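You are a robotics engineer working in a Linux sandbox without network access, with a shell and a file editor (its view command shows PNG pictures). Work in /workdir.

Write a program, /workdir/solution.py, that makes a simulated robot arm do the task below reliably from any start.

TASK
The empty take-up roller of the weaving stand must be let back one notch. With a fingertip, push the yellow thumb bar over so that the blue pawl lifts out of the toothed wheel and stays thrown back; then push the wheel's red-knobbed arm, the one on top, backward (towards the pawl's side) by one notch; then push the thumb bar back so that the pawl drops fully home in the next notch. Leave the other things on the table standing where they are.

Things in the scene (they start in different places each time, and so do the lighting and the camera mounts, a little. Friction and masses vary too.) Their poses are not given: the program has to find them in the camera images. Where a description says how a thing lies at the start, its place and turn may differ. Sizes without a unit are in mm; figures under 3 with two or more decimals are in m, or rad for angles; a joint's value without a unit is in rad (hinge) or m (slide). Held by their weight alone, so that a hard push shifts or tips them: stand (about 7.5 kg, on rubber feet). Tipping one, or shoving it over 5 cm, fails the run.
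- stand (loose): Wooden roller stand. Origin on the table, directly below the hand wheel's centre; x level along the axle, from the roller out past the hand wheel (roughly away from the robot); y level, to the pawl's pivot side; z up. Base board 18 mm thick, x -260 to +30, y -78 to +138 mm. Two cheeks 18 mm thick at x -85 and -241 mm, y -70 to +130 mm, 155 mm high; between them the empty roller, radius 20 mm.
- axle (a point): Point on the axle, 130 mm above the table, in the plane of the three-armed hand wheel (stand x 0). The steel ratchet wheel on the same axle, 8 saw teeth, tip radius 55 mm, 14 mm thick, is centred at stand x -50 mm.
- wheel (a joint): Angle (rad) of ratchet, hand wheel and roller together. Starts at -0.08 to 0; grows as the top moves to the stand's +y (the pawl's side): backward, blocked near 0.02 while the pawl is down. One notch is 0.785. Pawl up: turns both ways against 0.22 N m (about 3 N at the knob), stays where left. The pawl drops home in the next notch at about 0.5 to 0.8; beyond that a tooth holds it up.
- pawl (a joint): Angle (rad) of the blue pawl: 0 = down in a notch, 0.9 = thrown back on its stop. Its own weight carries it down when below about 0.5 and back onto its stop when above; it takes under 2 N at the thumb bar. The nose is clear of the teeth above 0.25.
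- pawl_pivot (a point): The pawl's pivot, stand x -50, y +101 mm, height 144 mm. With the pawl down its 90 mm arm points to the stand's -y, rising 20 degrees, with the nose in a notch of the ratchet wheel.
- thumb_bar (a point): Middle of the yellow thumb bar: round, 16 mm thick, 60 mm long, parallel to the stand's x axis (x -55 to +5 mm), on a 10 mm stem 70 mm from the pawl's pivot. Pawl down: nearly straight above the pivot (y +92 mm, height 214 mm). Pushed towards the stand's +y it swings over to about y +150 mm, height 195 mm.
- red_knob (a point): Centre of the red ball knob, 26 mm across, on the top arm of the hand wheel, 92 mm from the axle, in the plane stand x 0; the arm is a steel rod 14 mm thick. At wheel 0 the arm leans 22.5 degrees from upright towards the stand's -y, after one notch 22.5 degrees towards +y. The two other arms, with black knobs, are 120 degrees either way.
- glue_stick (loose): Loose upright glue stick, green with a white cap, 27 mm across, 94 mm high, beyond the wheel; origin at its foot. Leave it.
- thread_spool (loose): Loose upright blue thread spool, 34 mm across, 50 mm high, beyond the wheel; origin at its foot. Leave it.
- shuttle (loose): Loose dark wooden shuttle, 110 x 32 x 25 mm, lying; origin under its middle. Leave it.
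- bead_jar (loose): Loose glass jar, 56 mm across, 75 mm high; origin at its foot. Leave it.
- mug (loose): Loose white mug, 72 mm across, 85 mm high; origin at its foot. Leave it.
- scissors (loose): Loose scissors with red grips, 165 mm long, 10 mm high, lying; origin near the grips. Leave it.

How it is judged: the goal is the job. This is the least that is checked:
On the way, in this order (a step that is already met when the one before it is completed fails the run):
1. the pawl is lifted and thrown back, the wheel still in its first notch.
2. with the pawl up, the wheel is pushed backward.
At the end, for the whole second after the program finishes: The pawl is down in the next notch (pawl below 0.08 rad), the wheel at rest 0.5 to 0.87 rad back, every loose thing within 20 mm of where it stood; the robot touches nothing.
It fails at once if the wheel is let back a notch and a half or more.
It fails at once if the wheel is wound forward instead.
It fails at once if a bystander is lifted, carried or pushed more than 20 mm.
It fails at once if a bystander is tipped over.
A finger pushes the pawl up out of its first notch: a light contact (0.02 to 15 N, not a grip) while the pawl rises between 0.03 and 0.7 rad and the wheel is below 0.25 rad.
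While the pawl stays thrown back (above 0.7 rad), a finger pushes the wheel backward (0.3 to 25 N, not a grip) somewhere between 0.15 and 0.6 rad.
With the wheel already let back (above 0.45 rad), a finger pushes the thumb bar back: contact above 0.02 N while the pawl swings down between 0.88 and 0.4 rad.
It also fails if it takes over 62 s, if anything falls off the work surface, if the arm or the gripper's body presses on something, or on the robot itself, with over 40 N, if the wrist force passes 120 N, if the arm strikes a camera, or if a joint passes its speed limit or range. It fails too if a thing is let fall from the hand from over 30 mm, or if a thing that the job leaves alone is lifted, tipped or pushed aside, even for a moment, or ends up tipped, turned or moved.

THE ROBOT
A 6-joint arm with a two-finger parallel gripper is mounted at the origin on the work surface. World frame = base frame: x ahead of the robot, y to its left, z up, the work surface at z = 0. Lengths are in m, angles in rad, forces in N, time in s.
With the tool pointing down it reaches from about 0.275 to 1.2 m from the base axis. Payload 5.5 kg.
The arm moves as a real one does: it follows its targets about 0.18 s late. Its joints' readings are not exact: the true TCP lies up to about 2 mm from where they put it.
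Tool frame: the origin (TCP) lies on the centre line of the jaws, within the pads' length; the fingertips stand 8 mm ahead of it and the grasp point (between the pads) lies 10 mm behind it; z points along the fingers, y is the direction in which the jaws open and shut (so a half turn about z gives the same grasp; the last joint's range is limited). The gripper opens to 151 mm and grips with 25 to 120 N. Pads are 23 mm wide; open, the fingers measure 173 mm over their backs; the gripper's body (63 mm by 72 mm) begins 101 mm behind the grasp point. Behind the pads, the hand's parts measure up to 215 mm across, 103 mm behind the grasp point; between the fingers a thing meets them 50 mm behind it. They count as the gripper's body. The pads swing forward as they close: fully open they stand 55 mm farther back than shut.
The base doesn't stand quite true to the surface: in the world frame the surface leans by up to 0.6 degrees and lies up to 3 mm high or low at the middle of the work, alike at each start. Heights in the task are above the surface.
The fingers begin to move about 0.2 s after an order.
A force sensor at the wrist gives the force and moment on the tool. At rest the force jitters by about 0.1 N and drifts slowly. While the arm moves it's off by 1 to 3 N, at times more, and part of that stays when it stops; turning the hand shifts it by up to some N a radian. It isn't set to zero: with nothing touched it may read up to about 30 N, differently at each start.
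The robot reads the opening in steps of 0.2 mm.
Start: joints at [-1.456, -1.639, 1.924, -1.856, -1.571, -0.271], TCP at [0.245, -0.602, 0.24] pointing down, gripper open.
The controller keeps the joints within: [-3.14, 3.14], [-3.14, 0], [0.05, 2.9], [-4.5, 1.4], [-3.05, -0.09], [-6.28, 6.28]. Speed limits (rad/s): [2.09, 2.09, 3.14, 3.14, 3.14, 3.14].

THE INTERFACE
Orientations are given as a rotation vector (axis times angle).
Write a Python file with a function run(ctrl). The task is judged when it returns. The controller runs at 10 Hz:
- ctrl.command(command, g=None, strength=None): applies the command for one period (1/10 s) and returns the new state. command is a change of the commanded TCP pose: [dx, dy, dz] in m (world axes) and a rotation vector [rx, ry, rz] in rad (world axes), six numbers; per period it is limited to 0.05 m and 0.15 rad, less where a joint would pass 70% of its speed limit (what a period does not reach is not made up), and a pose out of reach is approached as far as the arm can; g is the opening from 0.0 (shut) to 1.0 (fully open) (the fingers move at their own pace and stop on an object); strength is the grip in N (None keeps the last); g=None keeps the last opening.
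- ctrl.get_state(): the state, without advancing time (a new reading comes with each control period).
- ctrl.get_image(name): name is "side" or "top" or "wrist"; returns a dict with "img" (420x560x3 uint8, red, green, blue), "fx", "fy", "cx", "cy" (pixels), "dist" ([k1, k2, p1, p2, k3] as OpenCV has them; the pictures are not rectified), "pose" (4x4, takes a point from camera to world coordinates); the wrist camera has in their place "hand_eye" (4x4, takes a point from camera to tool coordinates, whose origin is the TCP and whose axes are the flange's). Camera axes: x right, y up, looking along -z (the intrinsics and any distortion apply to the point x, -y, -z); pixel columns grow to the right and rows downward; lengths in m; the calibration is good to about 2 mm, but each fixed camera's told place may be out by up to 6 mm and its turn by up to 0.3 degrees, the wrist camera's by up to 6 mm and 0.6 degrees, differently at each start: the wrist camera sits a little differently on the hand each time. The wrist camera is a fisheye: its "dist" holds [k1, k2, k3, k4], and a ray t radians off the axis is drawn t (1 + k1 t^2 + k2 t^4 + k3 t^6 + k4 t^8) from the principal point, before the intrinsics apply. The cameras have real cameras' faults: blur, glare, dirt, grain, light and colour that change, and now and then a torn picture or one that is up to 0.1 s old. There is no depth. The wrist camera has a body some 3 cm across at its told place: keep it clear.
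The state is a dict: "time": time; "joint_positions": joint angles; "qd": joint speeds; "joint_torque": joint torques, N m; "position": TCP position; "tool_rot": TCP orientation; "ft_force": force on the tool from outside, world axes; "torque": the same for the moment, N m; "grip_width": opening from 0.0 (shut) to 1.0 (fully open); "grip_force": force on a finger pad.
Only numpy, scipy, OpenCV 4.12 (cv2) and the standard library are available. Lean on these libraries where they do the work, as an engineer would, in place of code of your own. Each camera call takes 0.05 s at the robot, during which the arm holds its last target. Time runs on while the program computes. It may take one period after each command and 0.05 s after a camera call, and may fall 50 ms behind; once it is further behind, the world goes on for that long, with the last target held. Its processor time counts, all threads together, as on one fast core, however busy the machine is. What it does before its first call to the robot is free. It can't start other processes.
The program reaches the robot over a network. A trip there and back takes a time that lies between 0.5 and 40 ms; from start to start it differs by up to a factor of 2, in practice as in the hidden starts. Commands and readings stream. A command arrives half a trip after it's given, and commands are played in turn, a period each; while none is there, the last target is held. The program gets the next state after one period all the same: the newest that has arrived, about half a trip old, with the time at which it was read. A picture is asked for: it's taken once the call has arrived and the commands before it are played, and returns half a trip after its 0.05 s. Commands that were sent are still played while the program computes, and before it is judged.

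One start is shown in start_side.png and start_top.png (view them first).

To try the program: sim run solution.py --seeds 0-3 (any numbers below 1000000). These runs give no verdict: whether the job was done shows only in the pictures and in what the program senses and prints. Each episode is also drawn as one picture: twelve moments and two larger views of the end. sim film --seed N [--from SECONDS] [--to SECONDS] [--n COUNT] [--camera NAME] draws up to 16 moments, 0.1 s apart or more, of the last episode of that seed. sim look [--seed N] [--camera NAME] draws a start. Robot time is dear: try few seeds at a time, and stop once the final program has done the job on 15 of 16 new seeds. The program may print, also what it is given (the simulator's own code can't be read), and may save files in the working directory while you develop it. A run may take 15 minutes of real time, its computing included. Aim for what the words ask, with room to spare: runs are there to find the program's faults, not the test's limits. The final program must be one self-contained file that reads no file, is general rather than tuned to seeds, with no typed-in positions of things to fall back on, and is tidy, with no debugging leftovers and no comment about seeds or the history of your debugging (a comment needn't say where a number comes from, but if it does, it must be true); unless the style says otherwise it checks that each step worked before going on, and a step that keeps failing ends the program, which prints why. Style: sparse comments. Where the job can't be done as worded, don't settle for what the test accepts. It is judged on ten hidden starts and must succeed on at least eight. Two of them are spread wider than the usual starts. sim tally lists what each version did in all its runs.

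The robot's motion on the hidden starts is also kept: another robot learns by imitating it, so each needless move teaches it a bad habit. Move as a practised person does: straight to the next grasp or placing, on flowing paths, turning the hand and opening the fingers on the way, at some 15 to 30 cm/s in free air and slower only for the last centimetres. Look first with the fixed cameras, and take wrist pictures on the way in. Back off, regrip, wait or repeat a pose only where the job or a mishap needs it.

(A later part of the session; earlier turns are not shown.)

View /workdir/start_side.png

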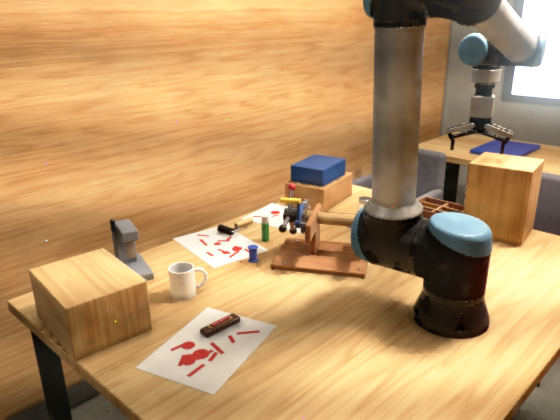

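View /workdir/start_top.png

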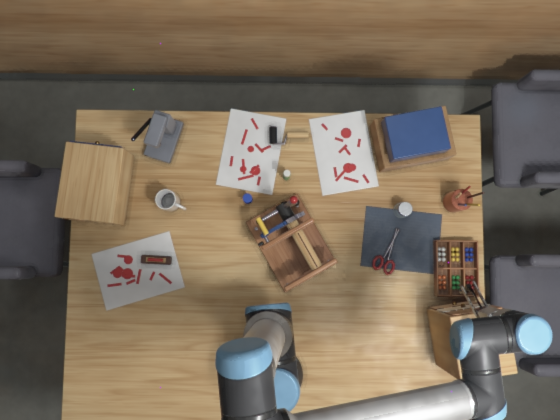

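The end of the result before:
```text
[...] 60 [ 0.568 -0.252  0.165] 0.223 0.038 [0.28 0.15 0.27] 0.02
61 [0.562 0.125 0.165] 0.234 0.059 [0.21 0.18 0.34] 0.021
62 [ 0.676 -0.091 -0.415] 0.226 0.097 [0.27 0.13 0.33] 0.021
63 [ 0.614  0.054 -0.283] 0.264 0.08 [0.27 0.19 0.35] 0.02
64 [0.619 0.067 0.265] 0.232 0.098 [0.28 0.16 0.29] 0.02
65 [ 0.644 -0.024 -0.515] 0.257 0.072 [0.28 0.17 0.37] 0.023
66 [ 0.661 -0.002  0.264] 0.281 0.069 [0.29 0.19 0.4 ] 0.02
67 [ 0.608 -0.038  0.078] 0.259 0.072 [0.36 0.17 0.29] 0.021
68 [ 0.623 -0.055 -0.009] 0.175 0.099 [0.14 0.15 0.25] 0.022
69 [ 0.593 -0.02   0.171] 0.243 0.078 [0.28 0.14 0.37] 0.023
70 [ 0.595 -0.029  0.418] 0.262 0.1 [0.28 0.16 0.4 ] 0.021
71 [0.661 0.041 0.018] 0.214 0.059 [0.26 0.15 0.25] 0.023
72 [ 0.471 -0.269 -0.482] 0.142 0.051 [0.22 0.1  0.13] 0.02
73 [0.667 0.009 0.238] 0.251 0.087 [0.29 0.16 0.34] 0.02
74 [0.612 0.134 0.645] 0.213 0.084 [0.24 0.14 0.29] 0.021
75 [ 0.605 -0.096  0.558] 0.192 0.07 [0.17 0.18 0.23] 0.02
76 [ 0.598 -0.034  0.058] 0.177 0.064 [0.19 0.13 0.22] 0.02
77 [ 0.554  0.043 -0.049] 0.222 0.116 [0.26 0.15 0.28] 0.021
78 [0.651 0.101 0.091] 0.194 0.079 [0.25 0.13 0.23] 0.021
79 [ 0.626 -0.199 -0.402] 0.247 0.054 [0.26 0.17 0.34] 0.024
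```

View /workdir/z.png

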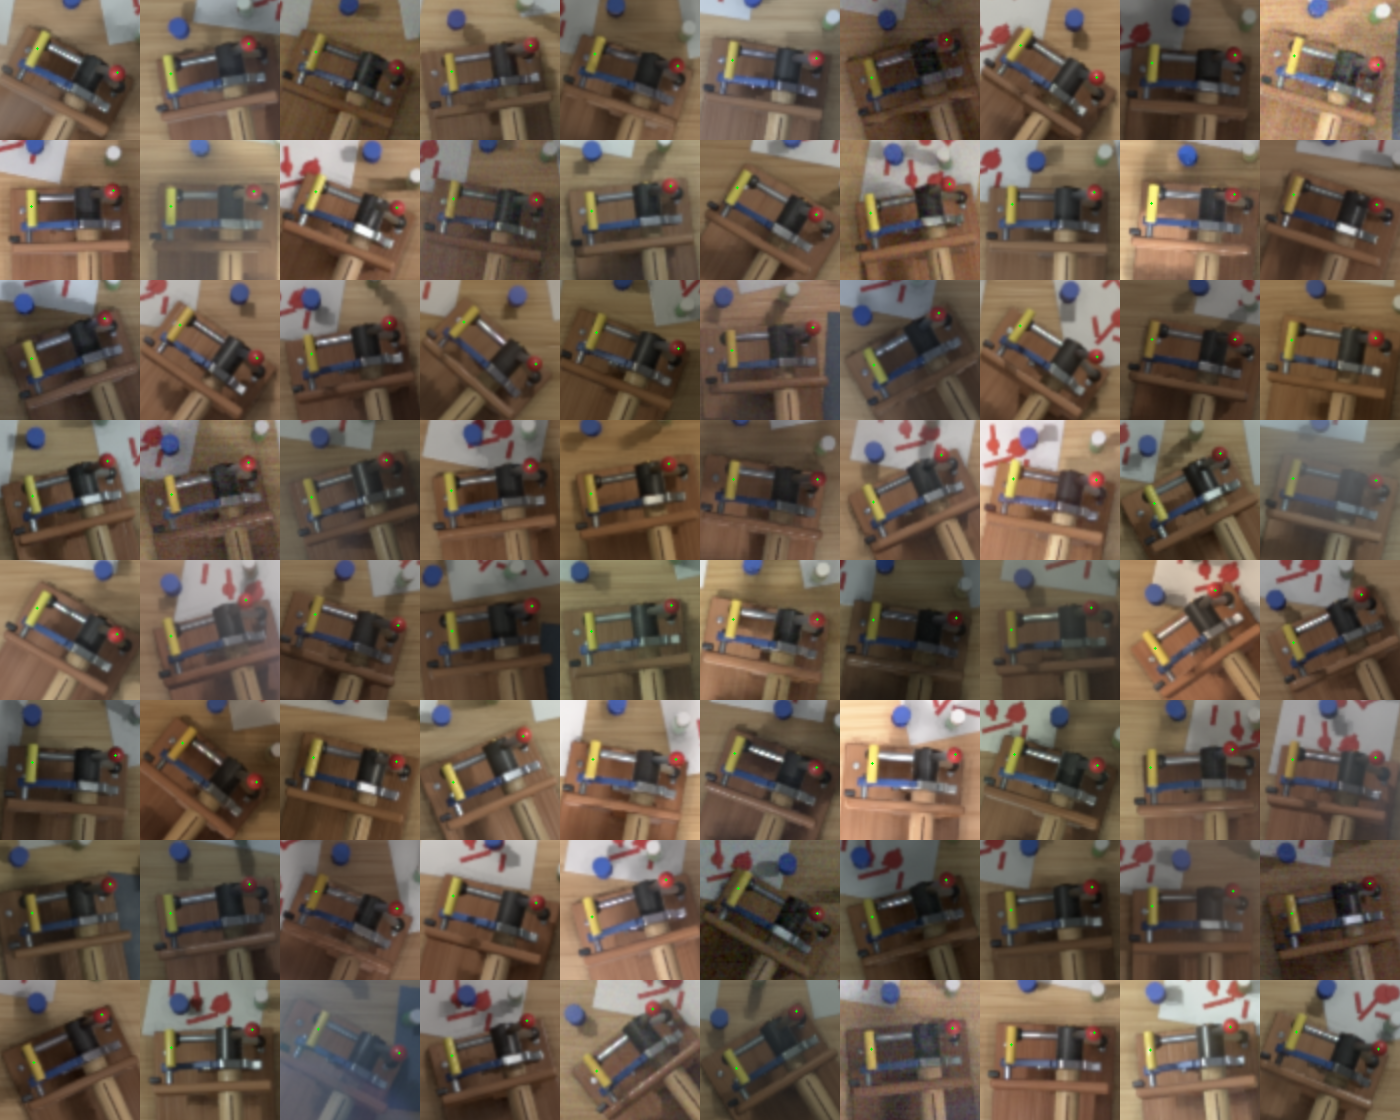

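```bash
cd /workdir; sed '/^if __name__/,$d' loc.py > probe1.py; cat >> probe1.py <<'E'
import pickle
DT=.1
def trajectory(way):
    pts=[np.array(way[0][0],float)];lim=[way[1][1]]
    def add(new,v):
        pts.extend(new);lim.extend([v]*len(new))
    for i in range(1,len(way)):
        p,v,r=way[i];p=np.array(p,float);a=pts[-1]-p;la=np.linalg.norm(a)
        if i<len(way)-1 and r>0:
            b=np.array(way[i+1][0])-p;lb=np.linalg.norm(b)
            A=p+a*min(1,r/la);B=p+b*min(.6,r/lb)
        else: A=B=p
        n=int(np.linalg.norm(A-pts[-1])/.001)
        if n: add(np.linspace(pts[-1],A,n+1)[1:],v)
        if A is not B:
            t=np.linspace(0,1,int((np.linalg.norm(A-p)+np.linalg.norm(B-p))/.001)+2)[1:,None]
            add((1-t)**2*A+2*t*(1-t)*p+t*t*B,v)
    P=np.array(pts);v=np.array(lim);d=np.diff(P,axis=0);ds=np.linalg.norm(d,axis=1);u=d/ds[:,None]
    k=np.linalg.norm(np.diff(u,axis=0),axis=1)/ds[1:]
    v[1:-1]=np.minimum(v[1:-1],np.sqrt(.9/(k+1e-6)));v[0]=v[-1]=0
    s=np.r_[0,np.cumsum(ds)];A=1.4*s
    v2=np.minimum(np.minimum.accumulate(v*v-A)+A,np.minimum.accumulate((v*v+A)[::-1])[::-1]-A)
    v=np.sqrt(np.maximum(v2,0));t=np.r_[0,np.cumsum(2*ds/(v[1:]+v[:-1]))]
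    T=np.linspace(0,t[-1],int(np.ceil(t[-1]/DT))+1)[1:]
    return np.c_[[np.interp(T,t,c) for c in P.T]].T
def run(ctrl):
    log=[];top=ctrl.get_image('top');pose,*_=locate(Picture(top));print(pose)
    st=ctrl.get_state();cmd=st['position'].copy();R0=Rotation.from_rotvec(st['tool_rot']);R=R0
    W=lambda p:place(pose,np.array([p],float))[0,0]
    Rg=Rotation.from_euler('z',pose[2])*Rotation.from_rotvec([np.pi,0,0]);turn=(Rg*R0.inv()).as_rotvec()
    def snap(tag):
        a=ctrl.get_state();im=ctrl.get_image('wrist');b=ctrl.get_state();log.append(dict(tag=tag,a=a,im=im,b=b))
    trace=[]
    def go(way,tag,shots,first=False):
        nonlocal cmd,R
        tr=trajectory([(cmd,0,0)]+way);print(tag,len(tr))
        for i,p in enumerate(tr):
            Rn=R
            if first:
                f=np.clip((i+1)/(len(tr)-14),0,1);Rn=Rotation.from_rotvec(turn*f*f*(3-2*f))*R0
            s=ctrl.command(np.r_[p-cmd,(Rn*R.inv()).as_rotvec()],g=0. if p[2]>.295 or not first else None,strength=25);cmd=p;R=Rn;trace.append((tag,p,s))
            if i in shots or i-len(tr) in shots: snap((tag,i))
    def beside(c,r,side,x,gap=0,dz=0): return W([x,c[1]+side*(r+.011+gap),c[2]-.003+dz])
    def up(p,z=.265): return np.r_[p[:2],z]
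    e=beside(bar_at(0),.008,-1,-.012,.022,-.002)
    go([(up(cmd,.34),.28,.08),(up(e,.34),.28,.10),(e,.12,.012)],'in',(-12,-8,-5,-3,-1),True)
    go([(beside(bar_at(a),.008,-1,-.012),.06,0) for a in np.linspace(0,.75,4)],'bar',(5,-1))
    e=beside(knob_at(-.04),.013,-1,0,.014)
    go([(up(cmd),.2,.03),(up(e),.2,.03),(e,.12,.01)]+[(beside(knob_at(a),.013,-1,0),.06,0) for a in np.linspace(-.04,.68,5)],'knob',(2,4,-7,-1))
    e=beside(bar_at(.9),.008,1,-.012,.014)
    go([(up(cmd),.2,.03),(up(e),.2,.03),(e,.12,.01)]+[(beside(bar_at(a),.008,1,-.012),.06,0) for a in np.linspace(.9,.25,4)],'back',(2,4,-1))
    go([(up(cmd,.29)+W([0,.01,0])-W([0,0,0]),.2,0)],'out',(2,4,-1))
    for i in range(3): ctrl.command(np.zeros(6))
    snap('end')
    pickle.dump((pose,log,trace),open('d/p1.pkl','wb'))
E
sim run probe1.py --seeds 0
```

```text
seed 0: ran (14.74 s)
  peaks (forces smoothed over 0.04 s; joint_speed as a share of its limit): {'wrist_N': 7.51, 'joint_speed': 0.25}
  printed:
    [ 0.58970918 -0.12238949 -0.49459265]
    in 36
    bar 14
    knob 32
    back 29
    out 7
seed 0 drawn, picture: /workdir/pics/film_2_0.png
1 run
```

View /workdir/pics/film_2_0.png

```bash
cd /workdir; cat > t4.py <<'E'
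import pickle,cv2,numpy as np
np.set_printoptions(precision=4,suppress=True,linewidth=170)
pose,log,trace=pickle.load(open('d/p1.pkl','rb'))
T=[]
for l in log:
    im=l['im']['img'][...,::-1].copy();cv2.putText(im,str(l['tag']),(5,20),0,.7,(0,255,0),2);T.append(im)
    print(l['tag'],l['a']['time'],l['b']['time'],l['a']['position'],l['b']['position'])
while len(T)%3:T.append(T[0]*0)
G=cv2.vconcat([cv2.hconcat(T[i:i+3]) for i in range(0,len(T),3)]);cv2.imwrite('z.png',G[:1260]);cv2.imwrite('z2.png',G[1260:])
for t,p,s in trace: print(t,round(s['time'],3),p,s['position'],s['ft_force'].round(1),round(s['grip_width'],3),round(s['grip_force'],1))
E
python3 t4.py
```

View /workdir/z.png

View /workdir/z2.png

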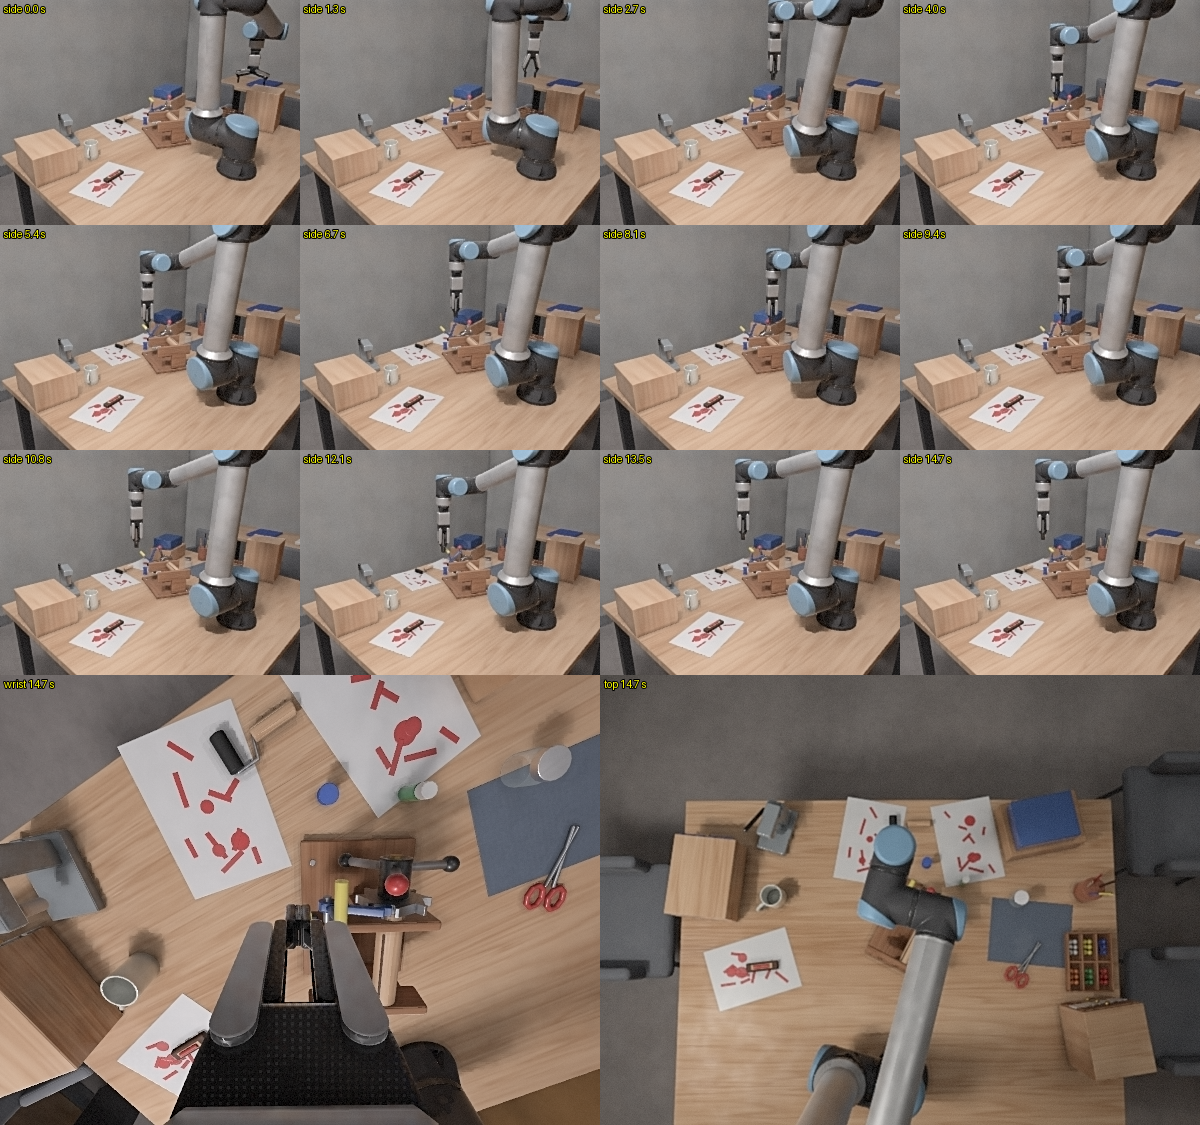

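```text
('in', 24) 2.5583 2.6333 [ 0.5258 -0.1881  0.34  ] [ 0.5372 -0.1711  0.34  ]
('in', 28) 3.0333 3.1 [ 0.5845 -0.1013  0.3224] [ 0.5911 -0.0915  0.3126]
('in', 31) 3.4 3.475 [ 0.6024 -0.0736  0.2707] [ 0.6029 -0.0726  0.2605]
('in', 33) 3.675 3.7417 [ 0.6034 -0.0719  0.2424] [ 0.6035 -0.0719  0.2357]
('in', 35) 3.9417 4.0167 [ 0.6034 -0.0718  0.2198] [ 0.6033 -0.0718  0.2149]
('bar', 5) 4.6167 4.6833 [ 0.6133 -0.0535  0.2107] [ 0.6151 -0.0502  0.2108]
('bar', 13) 5.4833 5.5583 [ 0.6341 -0.0148  0.2021] [ 0.6355 -0.012   0.2004]
('knob', 2) 5.8583 5.925 [ 0.6373 -0.0085  0.2057] [ 0.6373 -0.0084  0.2125]
('knob', 4) 6.125 6.2 [ 0.6372 -0.0093  0.2347] [ 0.6362 -0.0117  0.2445]
('knob', 25) 8.3 8.3667 [ 0.5702 -0.1594  0.2172] [ 0.572  -0.156   0.2179]
('knob', 31) 8.9667 9.0417 [ 0.5867 -0.1284  0.217 ] [ 0.5885 -0.1252  0.2164]
('back', 2) 9.3417 9.4083 [ 0.5901 -0.1208  0.222 ] [ 0.5903 -0.1205  0.2285]
('back', 4) 9.6083 9.6833 [ 0.5924 -0.117   0.2478] [ 0.5948 -0.1122  0.2546]
('back', 28) 12.0833 12.15 [0.6442 0.0037 0.2089] [0.6426 0.0009 0.2097]
('out', 2) 12.45 12.525 [ 0.6405 -0.0024  0.218 ] [ 0.641  -0.0017  0.2257]
('out', 4) 12.725 12.7917 [0.6423 0.0006 0.2471] [0.643  0.0016 0.2572]
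('out', 6) 12.9917 13.0667 [0.6444 0.004  0.2783] [0.6447 0.0045 0.2837]
end 13.3667 13.4333 [0.645  0.0052 0.2897] [0.6449 0.0053 0.2898]
in 0.158 [ 0.2446 -0.6023  0.2435] [ 0.2446 -0.6022  0.2401] [  7.3  14.8 -25. ] 1.0 0.0
in 0.258 [ 0.2446 -0.6023  0.2536] [ 0.2446 -0.6021  0.2417] [  7.4  15.  -25.6] 1.0 0.0
in 0.358 [ 0.2448 -0.6019  0.2705] [ 0.2446 -0.602   0.2473] [  7.1  15.3 -25.6] 1.0 0.0
in 0.458 [ 0.2472 -0.5984  0.2938] [ 0.2447 -0.6018  0.2586] [  7.1  14.3 -25.8] 1.0 0.0
in 0.558 [ 0.2533 -0.5893  0.3151] [ 0.246  -0.6003  0.2761] [  6.3  14.8 -25.9] 1.0 0.0
in 0.658 [ 0.2629 -0.5752  0.3296] [ 0.2496 -0.5953  0.2962] [  6.2  14.2 -24.1] 1.0 0.0
in 0.758 [ 0.2765 -0.555   0.3381] [ 0.2564 -0.5856  0.3144] [  4.8  12.7 -23. ] 0.947 0.0
in 0.858 [ 0.2919 -0.5323  0.34  ] [ 0.2668 -0.5705  0.3276] [  6.9  12.6 -23.6] 0.858 0.0
in 0.958 [ 0.3073 -0.5095  0.34  ] [ 0.2801 -0.5511  0.3353] [  5.7  13.8 -24. ] 0.748 0.0
in 1.058 [ 0.3228 -0.4867  0.34  ] [ 0.2947 -0.5295  0.3385] [  6.4  15.2 -24.4] 0.617 0.0
in 1.158 [ 0.3382 -0.4638  0.34  ] [ 0.3099 -0.507   0.3396] [  6.9  14.7 -24.8] 0.498 0.0
in 1.258 [ 0.3537 -0.441   0.34  ] [ 0.3253 -0.4843  0.3399] [  6.   14.8 -24.8] 0.393 0.0
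in 1.358 [ 0.3691 -0.4182  0.34  ] [ 0.3407 -0.4616  0.3401] [  6.2  16.3 -25.7] 0.286 0.0
in 1.458 [ 0.3845 -0.3954  0.34  ] [ 0.3562 -0.4387  0.34  ] [  6.2  14.4 -25.5] 0.181 0.0
in 1.558 [ 0.4    -0.3725  0.34  ] [ 0.3716 -0.4159  0.34  ] [  5.2  15.1 -24.6] 0.074 0.0
in 1.658 [ 0.4154 -0.3497  0.34  ] [ 0.387  -0.3931  0.34  ] [  6.2  14.6 -24.1] 0.0 0.0
in 1.758 [ 0.4308 -0.3269  0.34  ] [ 0.4025 -0.3704  0.3401] [  5.5  15.  -25.5] 0.0 0.0
in 1.858 [ 0.4463 -0.3041  0.34  ] [ 0.4179 -0.3476  0.34  ] [  6.3  13.6 -25. ] 0.0 0.0
in 1.958 [ 0.4617 -0.2812  0.34  ] [ 0.4333 -0.3248  0.34  ] [  6.3  13.6 -24.9] -0.0 0.0
in 2.058 [ 0.4771 -0.2584  0.34  ] [ 0.4487 -0.302   0.34  ] [  5.6  14.5 -24.6] 0.0 0.0
in 2.158 [ 0.4926 -0.2356  0.34  ] [ 0.4642 -0.2792  0.34  ] [  4.7  14.6 -25.1] -0.0 0.0
in 2.258 [ 0.508  -0.2128  0.34  ] [ 0.4795 -0.2564  0.34  ] [  5.7  14.8 -24. ] 0.0 0.0
in 2.358 [ 0.5235 -0.1899  0.34  ] [ 0.495  -0.2336  0.3399] [  4.7  14.8 -25.1] -0.0 0.0
in 2.458 [ 0.5389 -0.1671  0.34  ] [ 0.5104 -0.2108  0.34  ] [  5.1  14.5 -25.1] 0.0 0.0
in 2.558 [ 0.5543 -0.1443  0.3397] [ 0.5258 -0.1881  0.34  ] [  5.2  14.4 -24.1] 0.0 0.0
in 2.733 [ 0.5696 -0.1217  0.3361] [ 0.5483 -0.1542  0.3397] [  5.4  14.6 -25.4] 0.0 0.0
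in 2.833 [ 0.5839 -0.1005  0.3267] [ 0.5593 -0.1381  0.338 ] [  5.1  14.4 -23.9] 0.0 0.0
in 2.933 [ 0.5944 -0.0851  0.3118] [ 0.5724 -0.1192  0.3327] [  5.8  15.2 -23.5] 0.0 0.0
in 3.033 [ 0.6008 -0.0756  0.2915] [ 0.5845 -0.1013  0.3224] [  6.4  14.6 -22.5] -0.0 0.0
in 3.2 [ 0.6031 -0.0722  0.2715] [ 0.597  -0.0816  0.2991] [  5.3  14.8 -24.4] -0.0 0.0
in 3.3 [ 0.6034 -0.0718  0.2577] [ 0.6007 -0.0764  0.2857] [  5.7  14.6 -24.7] -0.0 0.0
in 3.4 [ 0.6034 -0.0718  0.2459] [ 0.6024 -0.0736  0.2707] [  5.   14.4 -24.6] -0.0 0.0
in 3.575 [ 0.6034 -0.0718  0.2341] [ 0.6031 -0.072   0.251 ] [  5.3  14.3 -24.8] 0.0 0.0
in 3.675 [ 0.6034 -0.0718  0.2223] [ 0.6034 -0.0719  0.2424] [  4.8  14.4 -24.3] 0.0 0.0
in 3.842 [ 0.6034 -0.0718  0.2123] [ 0.6033 -0.0718  0.2271] [  5.4  14.5 -24.5] 0.0 0.0
in 3.942 [ 0.6034 -0.0718  0.2089] [ 0.6034 -0.0718  0.2198] [  5.   14.9 -25.5] 0.0 0.0
bar 4.117 [ 0.6048 -0.0691  0.2092] [ 0.6033 -0.0716  0.211 ] [  5.4  13.8 -25.1] 0.0 0.0
bar 4.217 [ 0.6075 -0.0641  0.2097] [ 0.604  -0.0704  0.2098] [  5.5  14.  -24.5] 0.0 0.0
bar 4.317 [ 0.6102 -0.059   0.2102] [ 0.6057 -0.0674  0.2096] [  5.2  14.3 -24.9] 0.0 0.0
bar 4.417 [ 0.6129 -0.054   0.2108] [ 0.608  -0.0631  0.2099] [  4.8  14.6 -24.7] -0.0 0.0
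bar 4.517 [ 0.6157 -0.049   0.2109] [ 0.6106 -0.0584  0.2104] [  5.2  14.3 -24.9] -0.0 0.0
bar 4.617 [ 0.6184 -0.044   0.211 ] [ 0.6133 -0.0535  0.2107] [  4.7  13.6 -24.3] -0.0 0.2
bar 4.783 [ 0.6211 -0.0389  0.211 ] [ 0.6172 -0.0463  0.2109] [  4.8  13.8 -24.7] -0.0 0.2
bar 4.883 [ 0.6237 -0.034   0.2101] [ 0.6192 -0.0426  0.2109] [  5.1  13.8 -24.3] -0.0 0.1
bar 4.983 [ 0.6264 -0.0291  0.2087] [ 0.6215 -0.0382  0.2105] [  5.5  14.1 -24.3] -0.0 0.1
bar 5.083 [ 0.629  -0.0242  0.2073] [ 0.6241 -0.0335  0.2096] [  5.2  14.1 -24.8] -0.0 0.1
bar 5.183 [ 0.6315 -0.0196  0.2052] [ 0.6267 -0.0286  0.2084] [  5.1  13.6 -24.7] -0.0 0.0
bar 5.283 [ 0.6339 -0.0152  0.2025] [ 0.6293 -0.0239  0.2068] [  5.6  14.1 -24.8] -0.0 0.0
bar 5.383 [ 0.6363 -0.0108  0.1998] [ 0.6318 -0.0192  0.2046] [  5.3  14.7 -24.4] -0.0 0.0
bar 5.483 [ 0.6376 -0.0084  0.1983] [ 0.6341 -0.0148  0.2021] [  5.3  14.3 -24.7] 0.0 0.0
knob 5.658 [ 0.6376 -0.0084  0.2017] [ 0.6367 -0.0098  0.1992] [  5.6  14.7 -25.1] 0.0 0.0
knob 5.758 [ 0.6376 -0.0084  0.2119] [ 0.6371 -0.0088  0.2002] [  5.5  14.3 -25.6] -0.0 0.0
knob 5.858 [ 0.6376 -0.0084  0.2289] [ 0.6373 -0.0085  0.2057] [  5.5  14.3 -26. ] 0.0 0.0
knob 6.025 [ 0.6369 -0.0099  0.2476] [ 0.6377 -0.0085  0.2229] [  5.4  14.9 -24.8] 0.0 0.0
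knob 6.125 [ 0.6335 -0.017   0.2593] [ 0.6372 -0.0093  0.2347] [  5.5  15.3 -24.9] -0.0 0.0
knob 6.3 [ 0.6273 -0.0305  0.2647] [ 0.6347 -0.0154  0.254 ] [  5.2  15.  -24.1] -0.0 0.0
knob 6.4 [ 0.619  -0.0484  0.265 ] [ 0.6312 -0.0227  0.2597] [  5.6  15.6 -24.6] -0.0 0.0
knob 6.5 [ 0.6107 -0.0663  0.265 ] [ 0.6253 -0.0356  0.2631] [  4.7  14.9 -24.6] -0.0 0.0
knob 6.6 [ 0.6024 -0.0842  0.265 ] [ 0.6179 -0.0516  0.2644] [  5.1  14.2 -24.7] -0.0 0.0
knob 6.7 [ 0.5941 -0.1021  0.265 ] [ 0.6099 -0.0688  0.2648] [  6.6  14.5 -24. ] -0.0 0.0
knob 6.8 [ 0.5858 -0.12    0.265 ] [ 0.6017 -0.0865  0.2649] [  5.   14.3 -24.9] 0.0 0.0
knob 6.9 [ 0.5775 -0.1379  0.265 ] [ 0.5935 -0.1044  0.265 ] [  4.8  14.3 -23.1] 0.0 0.0
knob 7.0 [ 0.5692 -0.1558  0.265 ] [ 0.5852 -0.1222  0.265 ] [  5.3  14.7 -24.5] 0.0 0.0
knob 7.1 [ 0.5612 -0.173   0.2636] [ 0.5769 -0.1401  0.265 ] [  5.5  14.9 -23.9] 0.0 0.0
knob 7.2 [ 0.556  -0.1841  0.2562] [ 0.5689 -0.1575  0.2642] [  4.8  14.1 -23.9] 0.0 0.0
knob 7.3 [ 0.5536 -0.1893  0.2422] [ 0.5622 -0.1721  0.2605] [  4.9  13.4 -23.8] 0.0 0.0
knob 7.4 [ 0.5534 -0.1898  0.2292] [ 0.5575 -0.1819  0.2517] [  4.8  13.6 -23.3] 0.0 0.0
knob 7.5 [ 0.5535 -0.1896  0.2175] [ 0.555  -0.1869  0.2401] [  5.   14.  -24.2] 0.0 0.0
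knob 7.6 [ 0.5557 -0.1855  0.2111] [ 0.5541 -0.1886  0.2281] [  5.1  14.  -25.4] 0.0 0.0
knob 7.7 [ 0.559  -0.1793  0.2105] [ 0.5547 -0.1873  0.2187] [  4.9  14.2 -25.9] 0.0 0.0
knob 7.8 [ 0.5616 -0.1744  0.2117] [ 0.5566 -0.1834  0.2135] [  5.4  14.7 -25.3] -0.0 0.0
knob 7.9 [ 0.5643 -0.1695  0.2137] [ 0.5592 -0.1788  0.2121] [  0.8   9.6 -18.8] -0.0 3.4
knob 8.0 [ 0.5669 -0.1646  0.2157] [ 0.562  -0.1745  0.2131] [  1.9   9.9 -19.4] -0.0 2.7
knob 8.1 [ 0.5697 -0.1595  0.2169] [ 0.5647 -0.1696  0.2146] [  3.1  10.8 -19.8] -0.0 2.3
knob 8.2 [ 0.5725 -0.1544  0.2178] [ 0.5674 -0.1645  0.2161] [  3.   11.  -20.5] -0.0 2.0
knob 8.3 [ 0.5752 -0.1492  0.2188] [ 0.5702 -0.1594  0.2172] [  3.9  11.  -21.1] -0.0 1.8
knob 8.467 [ 0.578  -0.144   0.2187] [ 0.5741 -0.152   0.2186] [  3.6  11.4 -21.1] -0.0 1.6
knob 8.567 [ 0.5808 -0.1388  0.2185] [ 0.5762 -0.1481  0.2189] [  4.1  11.5 -21.7] -0.0 1.5
knob 8.667 [ 0.5836 -0.1336  0.2182] [ 0.5787 -0.1435  0.2189] [  3.7  11.4 -22.1] -0.0 1.4
knob 8.767 [ 0.5864 -0.1285  0.217 ] [ 0.5813 -0.1385  0.2186] [  4.6  12.1 -22.1] -0.0 1.3
knob 8.867 [ 0.5891 -0.1234  0.2159] [ 0.5841 -0.1334  0.218 ] [  3.7  12.3 -22.4] -0.0 1.2
knob 8.967 [ 0.5907 -0.1206  0.2152] [ 0.5867 -0.1284  0.217 ] [  3.8  11.8 -21.7] -0.0 1.2
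back 9.142 [ 0.5907 -0.1206  0.2185] [ 0.5899 -0.1224  0.2158] [  4.8  12.6 -23.1] -0.0 1.1
back 9.242 [ 0.5907 -0.1206  0.2284] [ 0.5901 -0.1213  0.2168] [  4.1  11.6 -28.6] -0.0 1.5
back 9.342 [ 0.5911 -0.1198  0.2445] [ 0.5901 -0.1208  0.222 ] [  4.2  11.9 -29.1] -0.0 1.6
back 9.508 [ 0.5938 -0.1138  0.2574] [ 0.5912 -0.1199  0.2386] [  5.   14.  -25.1] -0.0 0.0
back 9.608 [ 0.5991 -0.1021  0.2641] [ 0.5924 -0.117   0.2478] [  5.8  13.1 -23.7] 0.0 0.0
back 9.783 [ 0.607  -0.0848  0.265 ] [ 0.5978 -0.1057  0.2606] [  4.7  13.3 -24.1] 0.0 0.0
back 9.883 [ 0.6151 -0.0672  0.265 ] [ 0.6023 -0.0958  0.2632] [  4.5  13.1 -24.6] 0.0 0.0
back 9.983 [ 0.6231 -0.0496  0.265 ] [ 0.609  -0.0814  0.2644] [  4.2  14.7 -25.1] 0.0 0.0
back 10.083 [ 0.6311 -0.032   0.265 ] [ 0.6165 -0.0649  0.2648] [  5.5  14.9 -24.6] -0.0 0.0
back 10.183 [ 0.6392 -0.0144  0.265 ] [ 0.6244 -0.0477  0.2649] [  5.   15.  -24.7] 0.0 0.0
back 10.283 [0.6472 0.0032 0.265 ] [ 0.6323 -0.0303  0.265 ] [  4.9  14.  -24.8] 0.0 0.0
back 10.383 [0.6553 0.0208 0.2649] [ 0.6404 -0.0127  0.265 ] [  5.1  14.3 -25.1] 0.0 0.0
back 10.483 [0.6616 0.0347 0.2602] [0.6484 0.0048 0.2649] [  5.9  14.5 -24. ] -0.0 0.0
back 10.583 [0.6651 0.0424 0.2495] [0.6557 0.0206 0.2627] [  5.6  15.  -23.2] -0.0 0.0
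back 10.683 [0.6661 0.0445 0.2348] [0.6611 0.0326 0.2565] [  6.3  15.2 -22.7] -0.0 0.0
back 10.783 [0.6661 0.0445 0.2232] [0.6642 0.0396 0.2458] [  4.9  14.5 -24.2] -0.0 0.0
back 10.883 [0.6661 0.0445 0.2116] [0.6655 0.0428 0.2337] [  5.5  14.6 -24.2] -0.0 0.0
back 10.983 [0.6661 0.0445 0.2   ] [0.6659 0.0439 0.2219] [  5.7  14.3 -24.7] 0.0 0.0
back 11.083 [0.6643 0.0412 0.1926] [0.6661 0.0441 0.2104] [  5.5  14.2 -25.7] -0.0 0.0
back 11.183 [0.661  0.035  0.1915] [0.6652 0.0428 0.2007] [  5.3  15.2 -26. ] -0.0 0.0
back 11.283 [0.6588 0.0309 0.1927] [0.663  0.0392 0.195 ] [  5.   14.5 -25.4] -0.0 0.0
back 11.383 [0.6566 0.0269 0.1962] [0.6607 0.0348 0.1932] [  5.1  14.3 -25.2] 0.0 0.0
back 11.483 [0.6544 0.0229 0.1998] [0.6584 0.0306 0.1943] [  5.3  14.6 -25.6] 0.0 0.0
back 11.583 [0.652  0.0184 0.2027] [0.6564 0.0266 0.1971] [  6.8  17.9 -22.1] -0.0 1.8
back 11.683 [0.6495 0.0138 0.2052] [0.6544 0.0224 0.2003] [  6.6  15.7 -22.6] -0.0 1.0
back 11.783 [0.647  0.0092 0.2076] [0.6518 0.0179 0.2029] [  6.2  14.7 -24. ] -0.0 0.3
back 11.883 [0.6444 0.0042 0.2089] [0.6494 0.0132 0.2054] [  5.4  14.4 -24.6] -0.0 0.2
back 11.983 [ 0.6417 -0.0008  0.2102] [0.6467 0.0085 0.2074] [  5.8  14.5 -24.4] -0.0 0.1
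back 12.083 [ 0.6402 -0.0035  0.211 ] [0.6442 0.0037 0.2089] [  5.5  14.4 -24.6] -0.0 0.0
out 12.25 [ 0.6404 -0.0031  0.2143] [ 0.6412 -0.0018  0.2106] [  5.2  14.6 -24.8] 0.0 0.0
out 12.35 [ 0.641  -0.002   0.2242] [ 0.6405 -0.0027  0.2124] [  5.4  14.6 -25.6] 0.0 0.0
out 12.45 [ 0.642  -0.0002  0.2408] [ 0.6405 -0.0024  0.218 ] [  4.5  14.4 -25.4] 0.0 0.0
out 12.625 [0.6431 0.002  0.2602] [ 0.6419 -0.0008  0.2355] [  5.1  14.4 -25.4] 0.0 0.0
out 12.725 [0.6441 0.0038 0.2767] [0.6423 0.0006 0.2471] [  5.1  14.3 -25.1] 0.0 0.0
out 12.892 [0.6447 0.0049 0.2867] [0.6441 0.0029 0.2695] [  5.1  14.2 -24.3] 0.0 0.0
out 12.992 [0.6449 0.0053 0.29  ] [0.6444 0.004  0.2783] [  5.3  13.9 -24.1] 0.0 0.0
```

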